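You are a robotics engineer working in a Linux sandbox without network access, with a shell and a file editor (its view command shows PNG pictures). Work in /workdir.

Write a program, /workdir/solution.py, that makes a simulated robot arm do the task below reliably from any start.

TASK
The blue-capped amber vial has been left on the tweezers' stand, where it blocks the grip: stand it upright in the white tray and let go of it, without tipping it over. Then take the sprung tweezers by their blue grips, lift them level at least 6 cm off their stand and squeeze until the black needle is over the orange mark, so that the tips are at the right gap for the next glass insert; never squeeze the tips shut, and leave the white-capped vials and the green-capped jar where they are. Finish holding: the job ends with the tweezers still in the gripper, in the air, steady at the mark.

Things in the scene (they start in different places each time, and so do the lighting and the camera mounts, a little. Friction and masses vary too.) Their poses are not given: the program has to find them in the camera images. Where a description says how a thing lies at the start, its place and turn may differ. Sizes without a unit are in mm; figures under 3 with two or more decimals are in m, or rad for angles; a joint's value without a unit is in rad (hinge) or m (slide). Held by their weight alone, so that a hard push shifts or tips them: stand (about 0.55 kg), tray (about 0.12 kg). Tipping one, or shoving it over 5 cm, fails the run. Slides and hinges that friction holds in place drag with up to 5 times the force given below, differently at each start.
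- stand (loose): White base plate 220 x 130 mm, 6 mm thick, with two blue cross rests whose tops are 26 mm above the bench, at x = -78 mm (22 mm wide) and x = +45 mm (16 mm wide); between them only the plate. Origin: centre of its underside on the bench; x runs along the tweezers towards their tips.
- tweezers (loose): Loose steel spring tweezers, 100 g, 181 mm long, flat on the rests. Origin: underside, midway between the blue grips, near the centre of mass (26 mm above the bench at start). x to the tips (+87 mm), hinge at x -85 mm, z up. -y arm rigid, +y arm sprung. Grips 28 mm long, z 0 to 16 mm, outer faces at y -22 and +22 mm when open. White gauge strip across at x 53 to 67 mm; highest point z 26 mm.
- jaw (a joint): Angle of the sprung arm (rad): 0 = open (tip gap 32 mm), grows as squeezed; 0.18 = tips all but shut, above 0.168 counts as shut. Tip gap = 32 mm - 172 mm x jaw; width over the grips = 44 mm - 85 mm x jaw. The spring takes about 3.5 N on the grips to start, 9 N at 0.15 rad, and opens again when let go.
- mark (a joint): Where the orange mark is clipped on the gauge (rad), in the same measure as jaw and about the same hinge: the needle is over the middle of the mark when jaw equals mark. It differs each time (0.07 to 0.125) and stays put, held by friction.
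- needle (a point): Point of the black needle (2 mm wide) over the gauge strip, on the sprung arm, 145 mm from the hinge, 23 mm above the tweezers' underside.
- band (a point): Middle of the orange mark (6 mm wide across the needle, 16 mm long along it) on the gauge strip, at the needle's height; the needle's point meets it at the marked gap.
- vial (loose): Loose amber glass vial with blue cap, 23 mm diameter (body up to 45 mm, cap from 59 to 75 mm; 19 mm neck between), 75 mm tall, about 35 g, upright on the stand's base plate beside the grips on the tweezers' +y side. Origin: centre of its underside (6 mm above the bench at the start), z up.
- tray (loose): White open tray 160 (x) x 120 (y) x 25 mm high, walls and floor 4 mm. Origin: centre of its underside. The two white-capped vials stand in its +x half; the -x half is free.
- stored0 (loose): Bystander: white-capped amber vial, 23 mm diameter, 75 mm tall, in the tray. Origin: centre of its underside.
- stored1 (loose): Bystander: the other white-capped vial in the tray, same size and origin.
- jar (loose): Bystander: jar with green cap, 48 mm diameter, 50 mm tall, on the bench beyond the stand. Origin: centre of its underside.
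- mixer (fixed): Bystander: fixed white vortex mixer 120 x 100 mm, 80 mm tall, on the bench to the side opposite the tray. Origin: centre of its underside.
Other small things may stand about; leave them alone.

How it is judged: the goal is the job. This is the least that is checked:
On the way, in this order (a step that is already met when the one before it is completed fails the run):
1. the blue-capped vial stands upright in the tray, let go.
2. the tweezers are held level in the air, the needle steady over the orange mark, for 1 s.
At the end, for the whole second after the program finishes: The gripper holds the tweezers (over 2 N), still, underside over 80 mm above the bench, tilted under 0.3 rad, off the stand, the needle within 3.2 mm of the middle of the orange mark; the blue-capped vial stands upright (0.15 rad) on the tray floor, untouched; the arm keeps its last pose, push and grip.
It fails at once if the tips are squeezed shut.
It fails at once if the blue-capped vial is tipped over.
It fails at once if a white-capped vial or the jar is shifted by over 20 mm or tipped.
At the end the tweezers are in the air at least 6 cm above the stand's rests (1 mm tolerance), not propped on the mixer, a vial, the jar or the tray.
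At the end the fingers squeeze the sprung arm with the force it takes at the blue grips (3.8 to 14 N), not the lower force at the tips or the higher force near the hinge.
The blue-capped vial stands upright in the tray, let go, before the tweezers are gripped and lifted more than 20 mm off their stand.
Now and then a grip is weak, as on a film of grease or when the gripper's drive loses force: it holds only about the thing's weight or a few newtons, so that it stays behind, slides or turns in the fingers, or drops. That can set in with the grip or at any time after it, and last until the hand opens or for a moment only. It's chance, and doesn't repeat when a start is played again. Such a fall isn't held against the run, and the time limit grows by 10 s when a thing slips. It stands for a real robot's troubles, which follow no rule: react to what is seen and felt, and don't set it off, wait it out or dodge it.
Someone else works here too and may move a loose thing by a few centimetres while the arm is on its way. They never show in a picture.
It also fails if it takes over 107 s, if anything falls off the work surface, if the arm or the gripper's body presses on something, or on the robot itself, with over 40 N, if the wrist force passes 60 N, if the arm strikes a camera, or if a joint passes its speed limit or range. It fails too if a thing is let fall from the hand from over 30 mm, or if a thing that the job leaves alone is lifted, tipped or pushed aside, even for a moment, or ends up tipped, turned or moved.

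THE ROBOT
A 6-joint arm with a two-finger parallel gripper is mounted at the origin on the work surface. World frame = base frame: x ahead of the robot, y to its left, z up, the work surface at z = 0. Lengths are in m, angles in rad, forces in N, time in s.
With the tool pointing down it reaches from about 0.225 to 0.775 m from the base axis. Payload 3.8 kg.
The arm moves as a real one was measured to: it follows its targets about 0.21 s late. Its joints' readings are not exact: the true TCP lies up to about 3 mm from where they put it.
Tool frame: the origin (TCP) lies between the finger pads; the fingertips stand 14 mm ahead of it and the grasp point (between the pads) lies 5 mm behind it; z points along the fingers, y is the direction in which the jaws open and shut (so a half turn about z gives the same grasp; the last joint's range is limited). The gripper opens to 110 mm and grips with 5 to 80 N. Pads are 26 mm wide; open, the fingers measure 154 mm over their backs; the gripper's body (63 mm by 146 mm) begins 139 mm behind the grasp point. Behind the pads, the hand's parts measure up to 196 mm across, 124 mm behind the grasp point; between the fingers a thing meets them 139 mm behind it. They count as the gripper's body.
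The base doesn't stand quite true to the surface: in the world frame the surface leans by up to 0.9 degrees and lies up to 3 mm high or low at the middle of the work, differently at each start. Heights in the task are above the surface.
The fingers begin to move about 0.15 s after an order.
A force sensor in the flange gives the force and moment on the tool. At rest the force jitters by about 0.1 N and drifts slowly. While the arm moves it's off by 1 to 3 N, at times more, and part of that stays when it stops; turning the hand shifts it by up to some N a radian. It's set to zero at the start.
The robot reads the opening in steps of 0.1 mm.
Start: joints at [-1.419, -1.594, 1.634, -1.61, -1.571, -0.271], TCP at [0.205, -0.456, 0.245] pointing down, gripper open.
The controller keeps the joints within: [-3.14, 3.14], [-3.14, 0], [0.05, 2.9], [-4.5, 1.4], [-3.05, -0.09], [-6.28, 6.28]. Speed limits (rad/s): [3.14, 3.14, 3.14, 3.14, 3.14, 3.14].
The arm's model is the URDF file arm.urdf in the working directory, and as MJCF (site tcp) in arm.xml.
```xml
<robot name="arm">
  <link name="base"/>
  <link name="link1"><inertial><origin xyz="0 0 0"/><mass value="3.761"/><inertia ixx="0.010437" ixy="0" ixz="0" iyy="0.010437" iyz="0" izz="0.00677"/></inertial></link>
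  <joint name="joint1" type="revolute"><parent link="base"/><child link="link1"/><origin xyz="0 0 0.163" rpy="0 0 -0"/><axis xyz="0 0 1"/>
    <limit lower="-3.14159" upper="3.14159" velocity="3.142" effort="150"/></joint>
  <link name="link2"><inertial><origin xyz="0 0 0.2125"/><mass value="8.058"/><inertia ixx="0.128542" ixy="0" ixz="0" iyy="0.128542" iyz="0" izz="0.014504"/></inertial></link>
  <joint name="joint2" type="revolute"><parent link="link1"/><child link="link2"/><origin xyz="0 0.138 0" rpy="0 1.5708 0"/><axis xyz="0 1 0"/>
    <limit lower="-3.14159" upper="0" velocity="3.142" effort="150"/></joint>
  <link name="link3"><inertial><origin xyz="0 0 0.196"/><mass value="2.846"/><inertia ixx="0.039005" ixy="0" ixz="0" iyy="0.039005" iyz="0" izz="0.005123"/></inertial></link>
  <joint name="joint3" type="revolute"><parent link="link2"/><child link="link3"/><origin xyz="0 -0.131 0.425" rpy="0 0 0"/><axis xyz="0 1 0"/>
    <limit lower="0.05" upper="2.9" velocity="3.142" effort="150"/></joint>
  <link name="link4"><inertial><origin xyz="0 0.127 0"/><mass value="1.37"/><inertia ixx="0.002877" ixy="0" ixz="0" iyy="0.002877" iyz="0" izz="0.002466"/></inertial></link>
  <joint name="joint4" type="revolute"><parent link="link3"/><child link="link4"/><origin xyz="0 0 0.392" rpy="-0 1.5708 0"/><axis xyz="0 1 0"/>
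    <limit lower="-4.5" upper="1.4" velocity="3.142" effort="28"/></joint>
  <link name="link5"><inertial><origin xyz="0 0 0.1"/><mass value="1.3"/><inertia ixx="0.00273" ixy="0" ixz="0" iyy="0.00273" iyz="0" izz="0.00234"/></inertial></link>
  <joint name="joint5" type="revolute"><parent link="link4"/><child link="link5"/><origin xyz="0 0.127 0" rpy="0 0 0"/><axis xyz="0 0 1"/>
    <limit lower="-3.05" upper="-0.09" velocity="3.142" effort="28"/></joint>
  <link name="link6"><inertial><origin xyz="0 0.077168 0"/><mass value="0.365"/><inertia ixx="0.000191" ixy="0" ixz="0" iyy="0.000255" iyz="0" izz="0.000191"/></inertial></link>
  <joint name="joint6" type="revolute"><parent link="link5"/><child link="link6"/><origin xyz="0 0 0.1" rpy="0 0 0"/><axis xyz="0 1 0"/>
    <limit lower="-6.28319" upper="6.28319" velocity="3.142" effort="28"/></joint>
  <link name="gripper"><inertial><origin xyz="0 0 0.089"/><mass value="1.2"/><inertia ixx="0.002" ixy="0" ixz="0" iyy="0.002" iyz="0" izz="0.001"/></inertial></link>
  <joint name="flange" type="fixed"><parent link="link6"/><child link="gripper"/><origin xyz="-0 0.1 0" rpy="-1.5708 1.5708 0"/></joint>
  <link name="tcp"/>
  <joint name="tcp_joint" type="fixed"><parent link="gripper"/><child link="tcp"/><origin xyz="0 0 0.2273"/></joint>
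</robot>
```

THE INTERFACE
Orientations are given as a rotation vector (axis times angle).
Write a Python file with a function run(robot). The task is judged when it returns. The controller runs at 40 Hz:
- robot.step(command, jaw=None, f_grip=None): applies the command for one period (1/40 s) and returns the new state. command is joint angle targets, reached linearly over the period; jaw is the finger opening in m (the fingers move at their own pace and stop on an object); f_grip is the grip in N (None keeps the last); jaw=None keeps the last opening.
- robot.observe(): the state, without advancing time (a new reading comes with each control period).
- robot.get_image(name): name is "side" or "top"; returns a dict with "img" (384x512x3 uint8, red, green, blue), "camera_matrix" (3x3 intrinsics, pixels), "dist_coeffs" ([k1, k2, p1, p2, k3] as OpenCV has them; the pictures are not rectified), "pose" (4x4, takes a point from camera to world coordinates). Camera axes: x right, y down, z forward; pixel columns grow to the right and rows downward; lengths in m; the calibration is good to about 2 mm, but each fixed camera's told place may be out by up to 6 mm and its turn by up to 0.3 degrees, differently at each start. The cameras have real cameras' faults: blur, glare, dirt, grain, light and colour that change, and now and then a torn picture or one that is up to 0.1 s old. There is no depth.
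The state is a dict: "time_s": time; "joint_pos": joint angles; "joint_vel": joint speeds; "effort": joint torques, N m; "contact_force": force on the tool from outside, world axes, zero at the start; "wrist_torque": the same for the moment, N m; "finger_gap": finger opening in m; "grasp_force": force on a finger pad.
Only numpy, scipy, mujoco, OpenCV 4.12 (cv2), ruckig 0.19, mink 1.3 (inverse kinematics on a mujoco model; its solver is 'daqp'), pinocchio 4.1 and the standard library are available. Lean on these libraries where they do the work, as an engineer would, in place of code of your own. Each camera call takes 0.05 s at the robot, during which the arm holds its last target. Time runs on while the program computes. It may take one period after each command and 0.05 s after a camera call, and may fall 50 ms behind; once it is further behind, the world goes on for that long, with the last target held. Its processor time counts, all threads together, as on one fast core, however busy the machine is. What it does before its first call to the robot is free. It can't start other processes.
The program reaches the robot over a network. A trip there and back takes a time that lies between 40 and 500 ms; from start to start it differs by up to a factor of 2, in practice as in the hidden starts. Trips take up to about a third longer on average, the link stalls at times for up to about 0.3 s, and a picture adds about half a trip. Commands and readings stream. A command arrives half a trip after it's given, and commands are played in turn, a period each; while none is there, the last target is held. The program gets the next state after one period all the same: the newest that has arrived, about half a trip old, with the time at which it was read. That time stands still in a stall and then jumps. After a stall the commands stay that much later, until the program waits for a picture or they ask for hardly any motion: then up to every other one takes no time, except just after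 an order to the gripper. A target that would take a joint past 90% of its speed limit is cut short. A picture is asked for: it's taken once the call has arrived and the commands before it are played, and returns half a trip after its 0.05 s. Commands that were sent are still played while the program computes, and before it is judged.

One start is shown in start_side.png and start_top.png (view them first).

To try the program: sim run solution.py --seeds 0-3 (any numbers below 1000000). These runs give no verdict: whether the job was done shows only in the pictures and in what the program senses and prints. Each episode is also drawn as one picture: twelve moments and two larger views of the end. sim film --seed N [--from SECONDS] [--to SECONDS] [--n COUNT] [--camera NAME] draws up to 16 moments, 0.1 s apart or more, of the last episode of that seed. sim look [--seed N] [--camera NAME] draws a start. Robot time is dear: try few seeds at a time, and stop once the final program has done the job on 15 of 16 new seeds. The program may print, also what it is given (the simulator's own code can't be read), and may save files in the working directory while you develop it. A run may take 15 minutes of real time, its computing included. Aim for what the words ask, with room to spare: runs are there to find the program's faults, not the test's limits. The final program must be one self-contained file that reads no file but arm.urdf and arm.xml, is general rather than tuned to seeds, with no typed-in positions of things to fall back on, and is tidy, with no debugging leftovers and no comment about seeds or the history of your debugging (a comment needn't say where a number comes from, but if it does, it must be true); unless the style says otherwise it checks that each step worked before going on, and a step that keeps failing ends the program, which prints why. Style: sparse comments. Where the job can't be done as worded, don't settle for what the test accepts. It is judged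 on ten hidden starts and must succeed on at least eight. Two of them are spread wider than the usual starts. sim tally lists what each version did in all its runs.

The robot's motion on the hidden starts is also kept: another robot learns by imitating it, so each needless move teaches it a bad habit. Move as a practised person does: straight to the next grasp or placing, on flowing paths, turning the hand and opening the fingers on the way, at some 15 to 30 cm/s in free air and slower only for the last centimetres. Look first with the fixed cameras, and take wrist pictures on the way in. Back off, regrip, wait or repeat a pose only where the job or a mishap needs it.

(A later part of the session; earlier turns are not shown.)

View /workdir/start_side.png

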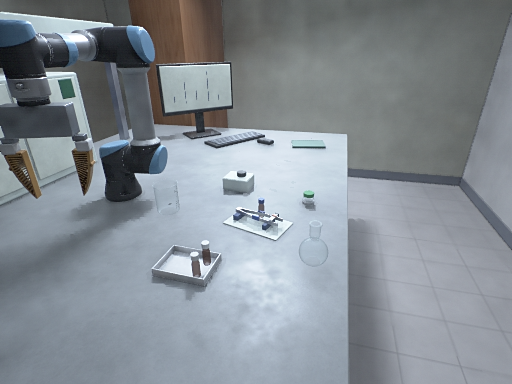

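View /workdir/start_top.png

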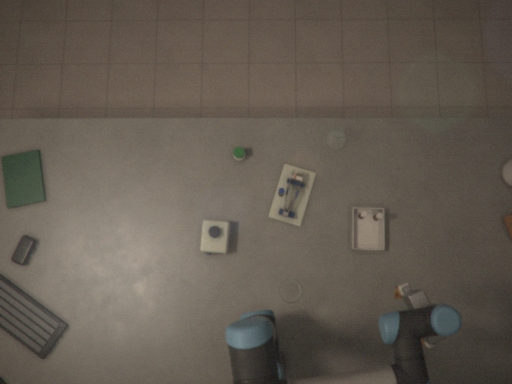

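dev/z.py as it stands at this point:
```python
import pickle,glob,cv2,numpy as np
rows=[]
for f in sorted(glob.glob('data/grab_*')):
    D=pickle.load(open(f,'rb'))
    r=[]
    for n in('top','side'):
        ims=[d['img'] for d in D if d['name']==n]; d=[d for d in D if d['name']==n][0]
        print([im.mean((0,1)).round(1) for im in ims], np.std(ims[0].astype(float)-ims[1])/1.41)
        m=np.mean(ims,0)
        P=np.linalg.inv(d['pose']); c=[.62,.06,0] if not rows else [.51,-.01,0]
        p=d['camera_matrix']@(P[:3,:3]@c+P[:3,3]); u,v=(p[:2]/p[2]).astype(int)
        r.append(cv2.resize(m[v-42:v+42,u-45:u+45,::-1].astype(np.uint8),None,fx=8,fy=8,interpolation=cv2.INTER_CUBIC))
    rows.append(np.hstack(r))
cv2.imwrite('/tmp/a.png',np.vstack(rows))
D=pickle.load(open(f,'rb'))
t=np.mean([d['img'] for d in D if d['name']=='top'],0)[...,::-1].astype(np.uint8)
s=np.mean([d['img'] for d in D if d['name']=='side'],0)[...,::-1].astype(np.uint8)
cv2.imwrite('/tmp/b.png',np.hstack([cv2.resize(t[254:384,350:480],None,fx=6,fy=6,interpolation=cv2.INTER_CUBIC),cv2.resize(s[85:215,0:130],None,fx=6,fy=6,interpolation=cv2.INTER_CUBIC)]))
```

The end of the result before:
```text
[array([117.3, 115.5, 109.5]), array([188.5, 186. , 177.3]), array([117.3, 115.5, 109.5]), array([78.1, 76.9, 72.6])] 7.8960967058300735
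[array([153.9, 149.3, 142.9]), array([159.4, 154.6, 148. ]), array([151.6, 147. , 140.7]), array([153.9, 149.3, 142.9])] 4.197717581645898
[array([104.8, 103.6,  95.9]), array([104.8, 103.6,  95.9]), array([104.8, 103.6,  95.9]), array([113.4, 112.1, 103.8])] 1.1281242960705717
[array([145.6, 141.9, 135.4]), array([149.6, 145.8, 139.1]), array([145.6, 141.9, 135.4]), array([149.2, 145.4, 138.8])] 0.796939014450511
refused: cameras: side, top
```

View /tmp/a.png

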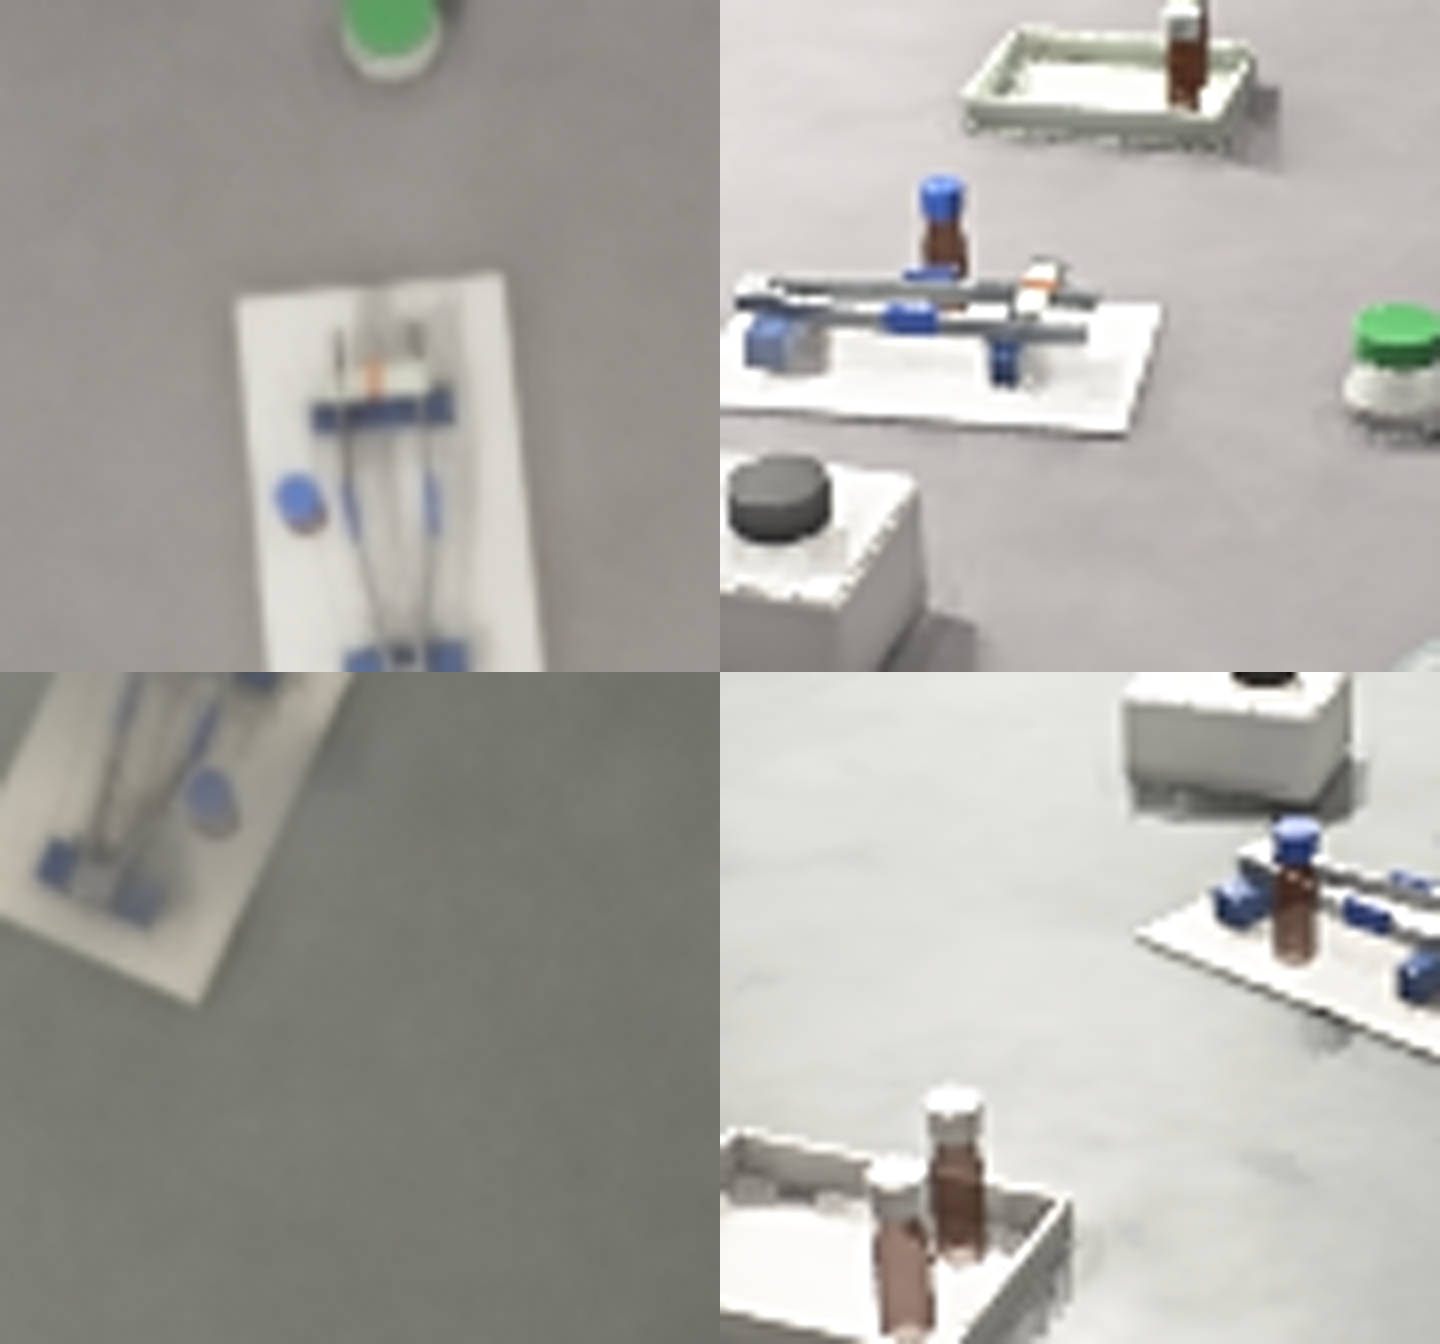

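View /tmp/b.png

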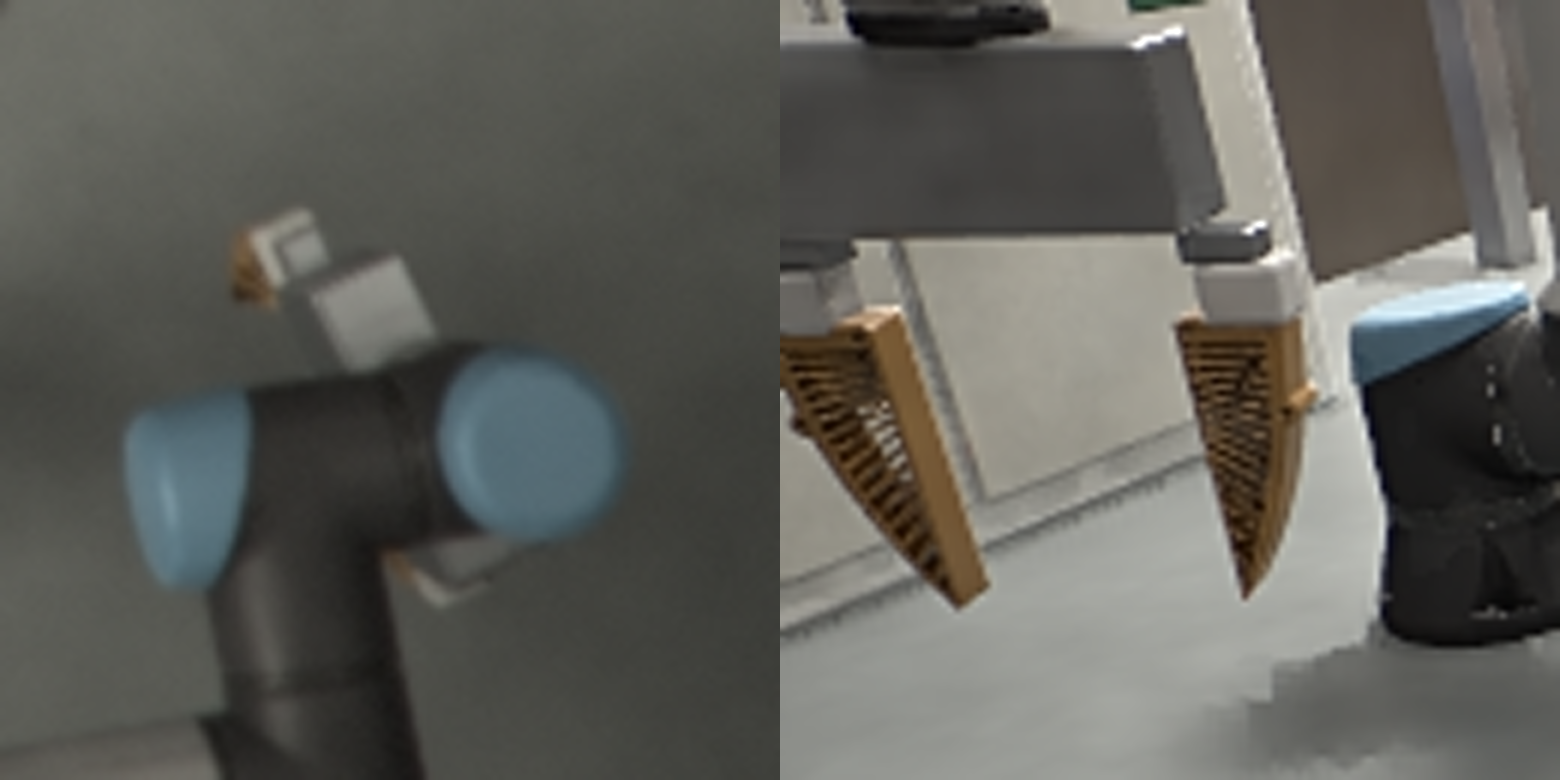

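```bash
cd /workdir; mkdir -p lk; for s in $(seq 24 63); do f=$(sim look --seed $s --camera top | sed 's/picture: //'); mv $f lk/top_$s.png; done; for i in 3 5 9 11 13 15 17 19 21 23 2; do cp looks/top_$i.png lk/top_x$i.png; done; rm -rf looks pics/look_*
python -c "
import cv2,numpy as np
for k in range(2):
    im=[cv2.resize(cv2.imread(f'lk/top_{s}.png')[110:320,130:410],None,fx=1.3,fy=1.3,interpolation=cv2.INTER_CUBIC) for s in range(24+20*k,44+20*k)]
    cv2.imwrite(f'/tmp/top{k}.png',np.vstack([np.hstack(im[i*5:i*5+5]) for i in range(4)]))
import mujoco
m=mujoco.MjModel.from_xml_path('arm.xml');d=mujoco.MjData(m);d.qpos[:]=[-1.419, -1.594, 1.634, -1.61, -1.571, -0.271];mujoco.mj_forward(m,d);print(d.site_xpos,d.site_xmat.reshape(3,3).round(3),d.xpos.round(3))
"
```

View /tmp/top0.png

View /tmp/top1.png

```text
[[ 0.20521328 -0.45577376  0.24482812]] [[-0.41   0.912 -0.   ]
 [ 0.912  0.41   0.001]
 [ 0.001  0.    -1.   ]] [[ 0.     0.     0.   ]
 [ 0.     0.     0.163]
 [ 0.136  0.021  0.163]
 [ 0.005  0.011  0.588]
 [ 0.065 -0.376  0.572]
 [ 0.19  -0.357  0.572]
 [ 0.205 -0.456  0.572]
 [ 0.205 -0.456  0.472]]
```

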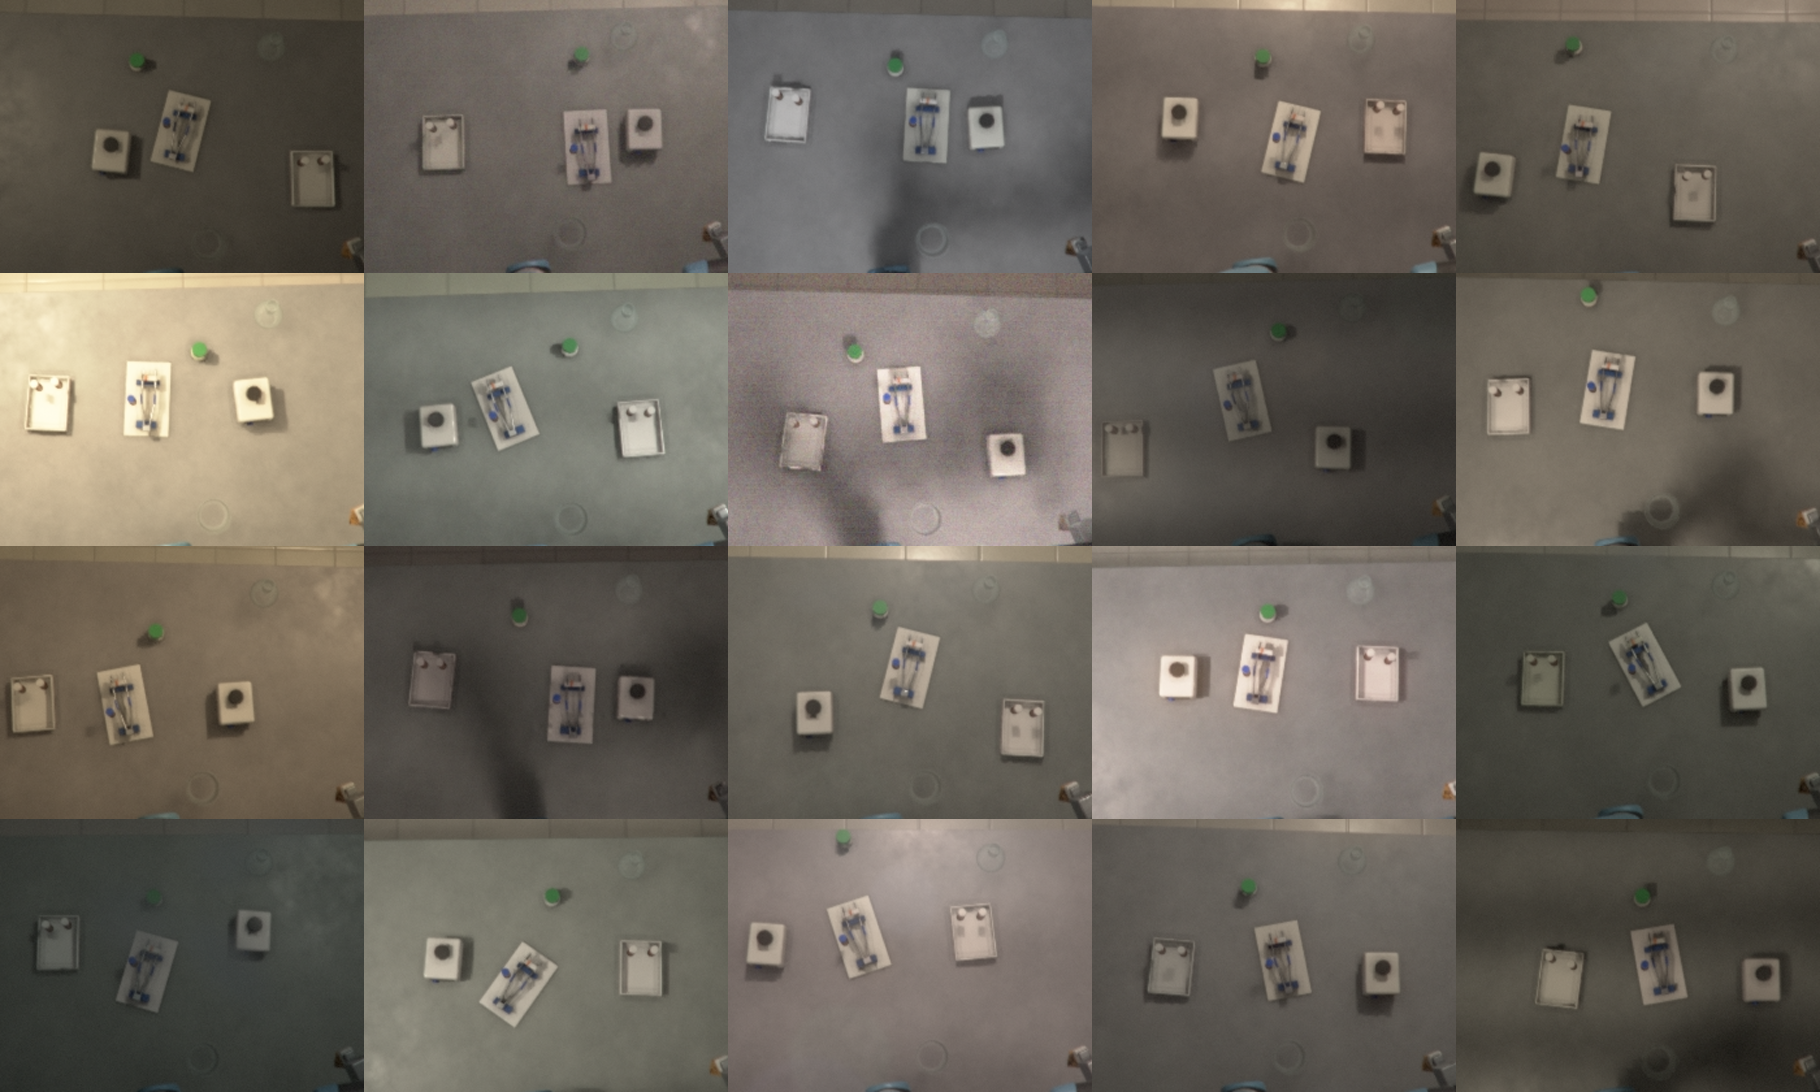

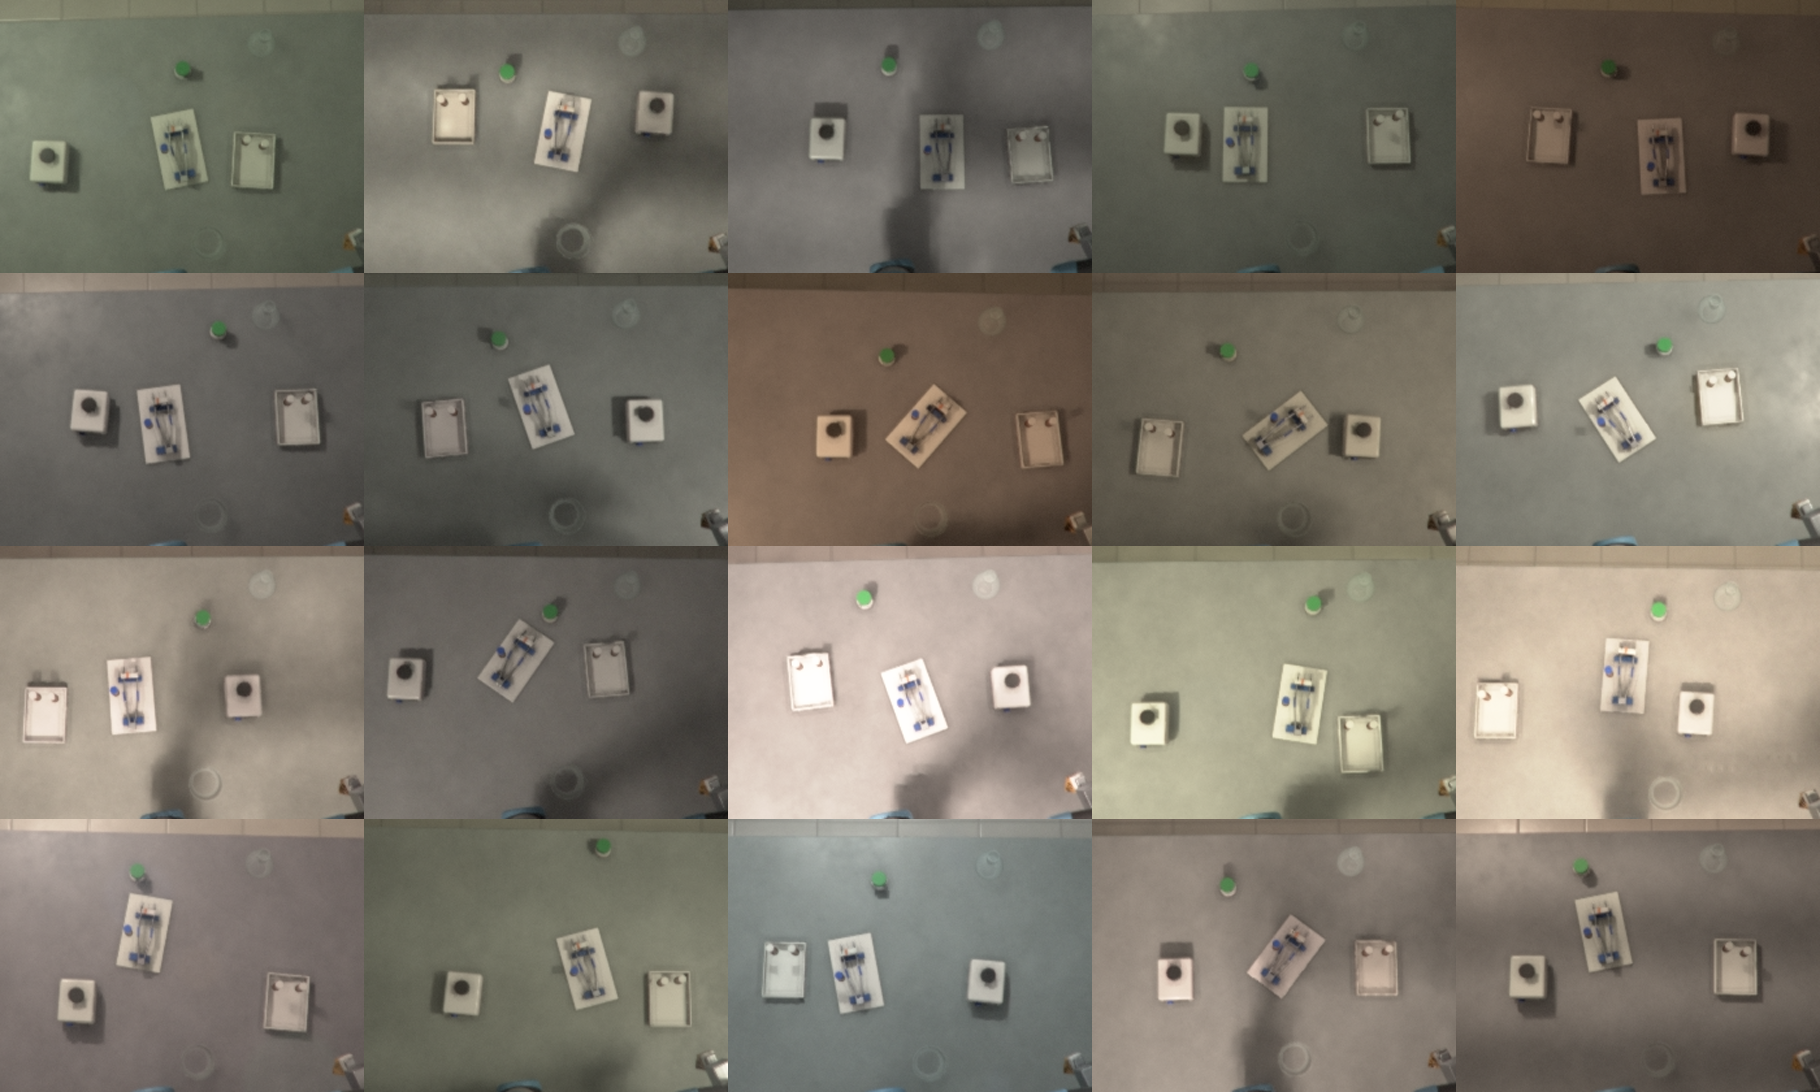

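```bash
cd /workdir; cat > dev/z.py <<'E'
import pickle,glob,cv2,numpy as np
D=pickle.load(open(sorted(glob.glob('data/grab_*'))[0],'rb'))
print(D[0]['pose'])
def rect(n,z,c,half=.14,res=.0004):
    ds=[d for d in D if d['name']==n]; d=ds[0]; m=np.mean([d['img'] for d in ds],0).astype(np.uint8)
    g=np.arange(-half,half,res); X,Y=np.meshgrid(c[0]+g,c[1]-g)
    P=np.linalg.inv(d['pose']); p=np.stack([X,Y,X*0+z],-1).reshape(-1,3)@P[:3,:3].T+P[:3,3]
    uv=cv2.projectPoints(p,np.zeros(3),np.zeros(3),d['camera_matrix'],d['dist_coeffs'])[0].reshape(*X.shape,2).astype(np.float32)
    return cv2.remap(m,uv,None,cv2.INTER_CUBIC)[...,::-1]
c=(.54,.05)
cv2.imwrite('/tmp/a.png',np.vstack([np.hstack([rect(n,z,c) for n in('top','side')]) for z in(.038,.075)]))
E
python dev/z.py
```

View /tmp/a.png

```text
[[-1.99477136e-02 -9.86157730e-01  1.64605651e-01  3.20896313e-01]
 [-9.99789285e-01  2.04731071e-02  1.49571083e-03 -1.51379004e-02]
 [-4.84499592e-03 -1.64541130e-01 -9.86358324e-01  1.86331763e+00]
 [ 0.00000000e+00  0.00000000e+00  0.00000000e+00  1.00000000e+00]]
```

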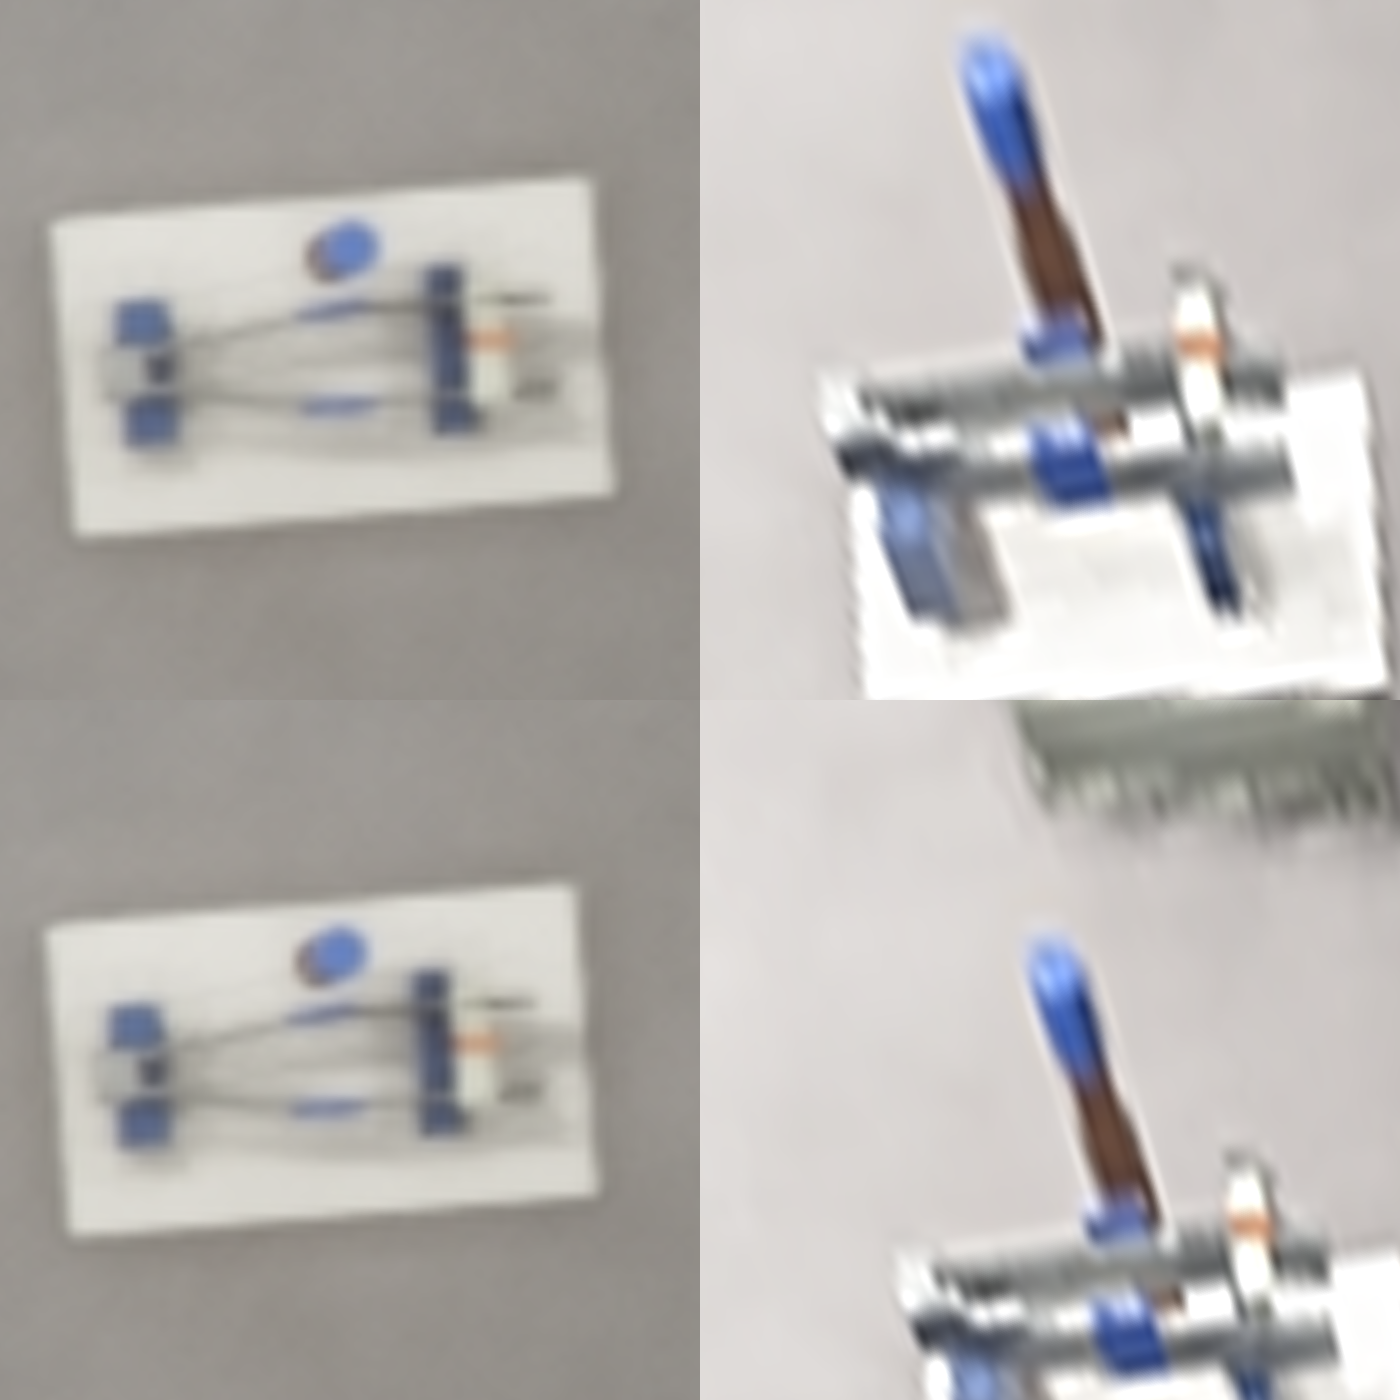

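```bash
cd /workdir; cat > dev/z2.py <<'E'
exec(open('dev/z.py').read().split('c=(.54')[0])
cv2.imwrite('/tmp/a.png',np.hstack([rect(n,.025,(.56,.38)) for n in('top','side')]))
E
python dev/z2.py
```

View /tmp/a.png

```text
[[-1.99477136e-02 -9.86157730e-01  1.64605651e-01  3.20896313e-01]
 [-9.99789285e-01  2.04731071e-02  1.49571083e-03 -1.51379004e-02]
 [-4.84499592e-03 -1.64541130e-01 -9.86358324e-01  1.86331763e+00]
 [ 0.00000000e+00  0.00000000e+00  0.00000000e+00  1.00000000e+00]]
```

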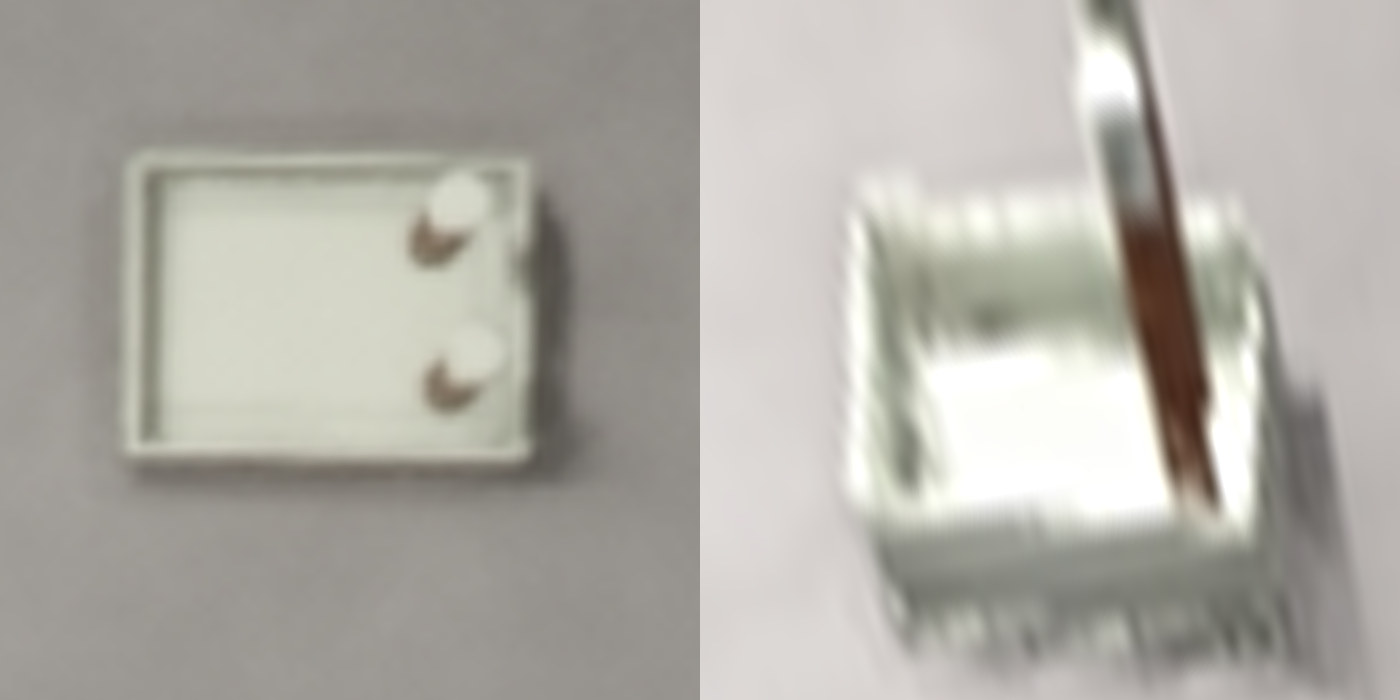

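```bash
cd /workdir; cat > dev/explore.py <<'E'
import numpy as np, pickle, time, mujoco, mink, ruckig
from scipy.spatial.transform import Rotation as Rot
DT=.025
class Arm:
    def __init__(s,robot):
        s.robot=robot; s.model=mujoco.MjModel.from_xml_path('arm.xml'); s.cfg=mink.Configuration(s.model)
        s.task=mink.FrameTask('tcp','site',1.,.3); s.state=robot.observe(); s.q=np.array(s.state['joint_pos']); s.cfg.update(s.q)
        T=s.cfg.get_transform_frame_to_world('tcp','site').as_matrix()
        s.u=np.r_[T[:3,3],np.arctan2(-T[1,0],-T[0,0]),0]; s.log=[]; s.pics=[]; s.tag=''; s.jaw=None
    def step(s,jaw=None,f=None):
        s.state=s.robot.step(s.q,jaw,f); s.jaw=jaw if jaw is not None else s.jaw
        s.log.append(dict(s.state,q=s.q.copy(),u=s.u.copy(),tag=s.tag,jaw=s.jaw))
    def goto(s,u):
        R=Rot.from_euler('ZY',[u[3],np.pi-u[4]]).as_matrix()
        s.task.set_target(mink.SE3.from_rotation_and_translation(mink.SO3.from_matrix(R),u[:3]))
        for _ in range(2): s.cfg.integrate_inplace(mink.solve_ik(s.cfg,[s.task],1.,'daqp',1e-6),1.)
        s.q=s.cfg.q.copy(); s.u=np.array(u)
    def move(s,u,v=.3,jaw=None):
        u=np.array(u,float); u0=s.u.copy(); L=np.linalg.norm((u-u0)*[1,1,1,.2,.2])
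        i=ruckig.InputParameter(1); i.target_position=[L]; i.max_velocity=[v]; i.max_acceleration=[.8]; i.max_jerk=[4.]
        t=ruckig.Trajectory(1); ruckig.Ruckig(1).calculate(i,t)
        for k in np.arange(DT,t.duration+DT,DT):
            s.goto(u0+(u-u0)*t.at_time(min(k,t.duration))[0][0]/L); s.step(jaw)
    def wait(s,t,jaw=None,f=None):
        for _ in range(int(t/DT)): s.step(jaw,f)
    def shot(s,tag,names=('top','side'),w=.35):
        s.wait(w)
        for n in names:
            d=s.robot.get_image(n); d.update(name=n,tag=tag,state=s.robot.observe(),u=s.u.copy()); s.pics.append(d)
        pickle.dump((s.log,s.pics),open('data/explore.pkl','wb'))
def run(robot):
    a=Arm(robot); T=.35
    a.shot('start',w=0)
    a.move([.40,-.35,.2,0,T],jaw=.06); a.shot('m1')
    a.move([.52,.082,.14,.05,T]); a.shot('vialhover')
    a.tag='vdown'; a.move([.542,.082,.068,.05,T],.1); a.shot('vialdown')
    a.tag='vclose'
    for g in np.linspace(.06,.015,50): a.step(g,15)
    a.shot('vialgrip',w=.6)
    a.tag='vlift'; a.move([.542,.082,.125,.05,T],.15); a.move([.525,.39,.125,.05,T]); a.shot('trayhover')
    a.tag='vplace'; a.move([.525,.39,.080,.05,T],.1); a.wait(.5); f0=a.state['contact_force'][2]
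    for k in range(100):
        a.goto(a.u-[0,0,.00025,0,0]); a.step()
        if a.state['contact_force'][2]-f0>3: break
    print('place z',a.u[2]); a.wait(.6)
    a.tag='vopen'; a.wait(.8,.065); a.move([.51,.39,.14,.05,T])
    a.move([.515,.042,.11,.065,T]); a.shot('twhover')
    a.tag='tdown'; a.move([.542,.042,.032,.065,T],.1); a.shot('twdown')
    a.tag='tclose'
    for g in np.linspace(.065,.036,60): a.step(g,25)
    a.shot('twgrip',w=.6)
    a.tag='tlift'; a.move([.542,.042,.125,.065,T],.15); a.shot('twup',('top','side','top'))
    a.move([.542,.042,.25,.065,T]); a.move([.62,-.55,.33,-.9,T]); a.shot('near0')
    a.move([.66,-.72,.36,-.9,.7],.2); a.shot('near1',('side','side'))
    a.tag='sweep'
    for g in (.041,.039,.037,.035,.033):
        a.wait(.3,g); a.shot('gap%d'%(g*1000),('side',))
        print(g,a.state['finger_gap'],a.state['grasp_force'])
    a.wait(.3,.036)
    a.move([.66,-.72,.44,-.9,.2],.2); a.shot('near2',('side',))
    a.move([.66,-.70,.40,-.1,.4],.2); a.shot('near3',('side',))
    a.move([.66,-.70,.38,-1.7,.4],.2); a.shot('near4',('side',))
E
python - <<'E'
import sys; sys.path.insert(0,'/workdir/dev')
import os; os.chdir('/workdir')
import numpy as np, explore, time
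class R:
    def __init__(s): s.q=np.array([-1.419, -1.594, 1.634, -1.61, -1.571, -0.271]); s.n=0; s.mx=0
    def observe(s): return dict(joint_pos=s.q,contact_force=np.zeros(3),finger_gap=0,grasp_force=0)
    def step(s,q,j,f): s.mx=max(s.mx,abs(q-s.q).max()*40); s.q=q; s.n+=1; return s.observe()
    def get_image(s,n): print(s.q.round(2),s.n/40,round(s.mx,2)); return {}
t=time.time(); r=R(); explore.run(r); print((time.time()-t)/r.n)
E
```

```text
[-1.42 -1.59  1.63 -1.61 -1.57 -0.27] 0.0 0
[-1.42 -1.59  1.63 -1.61 -1.57 -0.27] 0.0 0
[-1.18 -1.68  1.92 -1.94 -1.25 -1.16] 2.0 0.86
[-1.18 -1.68  1.92 -1.94 -1.25 -1.16] 2.0 0.86
[-0.14 -1.7   2.15 -2.37 -1.5  -0.18] 4.425 0.86
[-0.14 -1.7   2.15 -2.37 -1.5  -0.18] 4.425 0.86
[-0.14 -1.53  2.21 -2.59 -1.51 -0.18] 5.825 0.86
[-0.14 -1.53  2.21 -2.59 -1.51 -0.18] 5.825 0.86
[-0.14 -1.53  2.21 -2.59 -1.51 -0.18] 7.65 0.86
[-0.14 -1.53  2.21 -2.59 -1.51 -0.18] 7.65 0.86
[ 0.51 -1.33  1.79 -2.35 -1.72  0.44] 10.375 0.86
[ 0.51 -1.33  1.79 -2.35 -1.72  0.44] 10.375 0.86
place z 0.054999999999999966
[-0.25 -1.69  2.22 -2.44 -1.46 -0.3 ] 18.5 0.86
[-0.25 -1.69  2.22 -2.44 -1.46 -0.3 ] 18.5 0.86
[-0.24 -1.47  2.27 -2.7  -1.47 -0.28] 19.975 0.86
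[-0.24 -1.47  2.27 -2.7  -1.47 -0.28] 19.975 0.86
[-0.24 -1.47  2.27 -2.7  -1.47 -0.28] 22.05 0.86
[-0.24 -1.47  2.27 -2.7  -1.47 -0.28] 22.05 0.86
[-0.24 -1.64  2.14 -2.41 -1.47 -0.28] 23.4 0.86
[-0.24 -1.64  2.14 -2.41 -1.47 -0.28] 23.4 0.86
[-0.24 -1.64  2.14 -2.41 -1.47 -0.28] 23.4 0.86
[-0.89 -1.    0.79 -1.71 -1.58  0.01] 27.45 0.92
[-0.89 -1.    0.79 -1.71 -1.58  0.01] 27.45 0.92
[-0.99 -0.81  0.61 -2.07 -1.52 -0.07] 29.2 0.92
[-0.99 -0.81  0.61 -2.07 -1.52 -0.07] 29.2 0.92
[-0.99 -0.81  0.61 -2.07 -1.52 -0.07] 29.8 0.92
0.041 0 0
[-0.99 -0.81  0.61 -2.07 -1.52 -0.07] 30.4 0.92
0.039 0 0
[-0.99 -0.81  0.61 -2.07 -1.52 -0.07] 31.0 0.92
0.037 0 0
[-0.99 -0.81  0.61 -2.07 -1.52 -0.07] 31.6 0.92
0.035 0 0
[-0.99 -0.81  0.61 -2.07 -1.52 -0.07] 32.2 0.92
0.033 0 0
[-1.   -0.65  0.05 -1.45 -1.51 -0.09] 33.9 7.09
[-1.09 -0.61  0.05 -1.41 -1.2  -0.89] 35.55 7.09
[-0.87 -0.58  0.05 -1.5  -1.85  0.74] 37.95 7.09
0.0012946375430965297
```

```bash
cd /workdir; python - <<'E'
s=open('dev/explore.py').read()
s=s[:s.index("    a.move([.542,.042,.25")]+'''    a.move([.542,.042,.2,.065,T]); a.move([.62,-.3,.25,-.5,T]); a.move([.63,-.64,.27,-.9,T]); a.shot('near0',('side','side','top'))
    a.tag='sweep'
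    for g in (.042,.040,.038,.036,.034,.032):
        a.wait(.3,g); a.shot('gap%d'%(g*1000),('side',))
        print(g,a.state['finger_gap'],a.state['grasp_force'])
    a.wait(.3,.036)
    a.move([.58,-.60,.25,-.9,.1],.2); a.shot('near1',('side',))
    a.move([.60,-.60,.27,.0,.35],.2); a.shot('near2',('side',))
    a.move([.60,-.60,.27,-1.8,.35],.2); a.shot('near3',('side',))
    a.move([.68,-.72,.40,-.85,.9],.2); a.shot('near4',('side',))
'''
open('dev/explore.py','w').write(s)
E
python - <<'E' | tail -6
import sys; sys.path.insert(0,'/workdir/dev')
import numpy as np, explore, time
class R:
    def __init__(s): s.q=np.array([-1.419, -1.594, 1.634, -1.61, -1.571, -0.271]); s.n=0; s.mx=0
    def observe(s): return dict(joint_pos=s.q,contact_force=np.zeros(3),finger_gap=0,grasp_force=0)
    def step(s,q,j,f): s.mx=max(s.mx,abs(q-s.q).max()*40); s.q=q; s.n+=1; return s.observe()
    def get_image(s,n): print(s.q.round(2),s.n/40,round(s.mx,2)); return {}
t=time.time(); r=R(); explore.run(r); print((time.time()-t)/r.n)
E
```

```text
0.032 0 0
[-0.97 -0.72  0.41 -1.36 -1.56 -0.07] 33.25 1.04
[-1.06 -0.86  0.66 -1.55 -1.27 -1.04] 34.975 1.05
[-0.83 -0.76  0.51 -1.52 -1.86  0.94] 37.575 1.11
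[-0.98 -0.89  0.8  -2.38 -1.47 -0.08] 39.825 1.11
0.0014743474168891213
```

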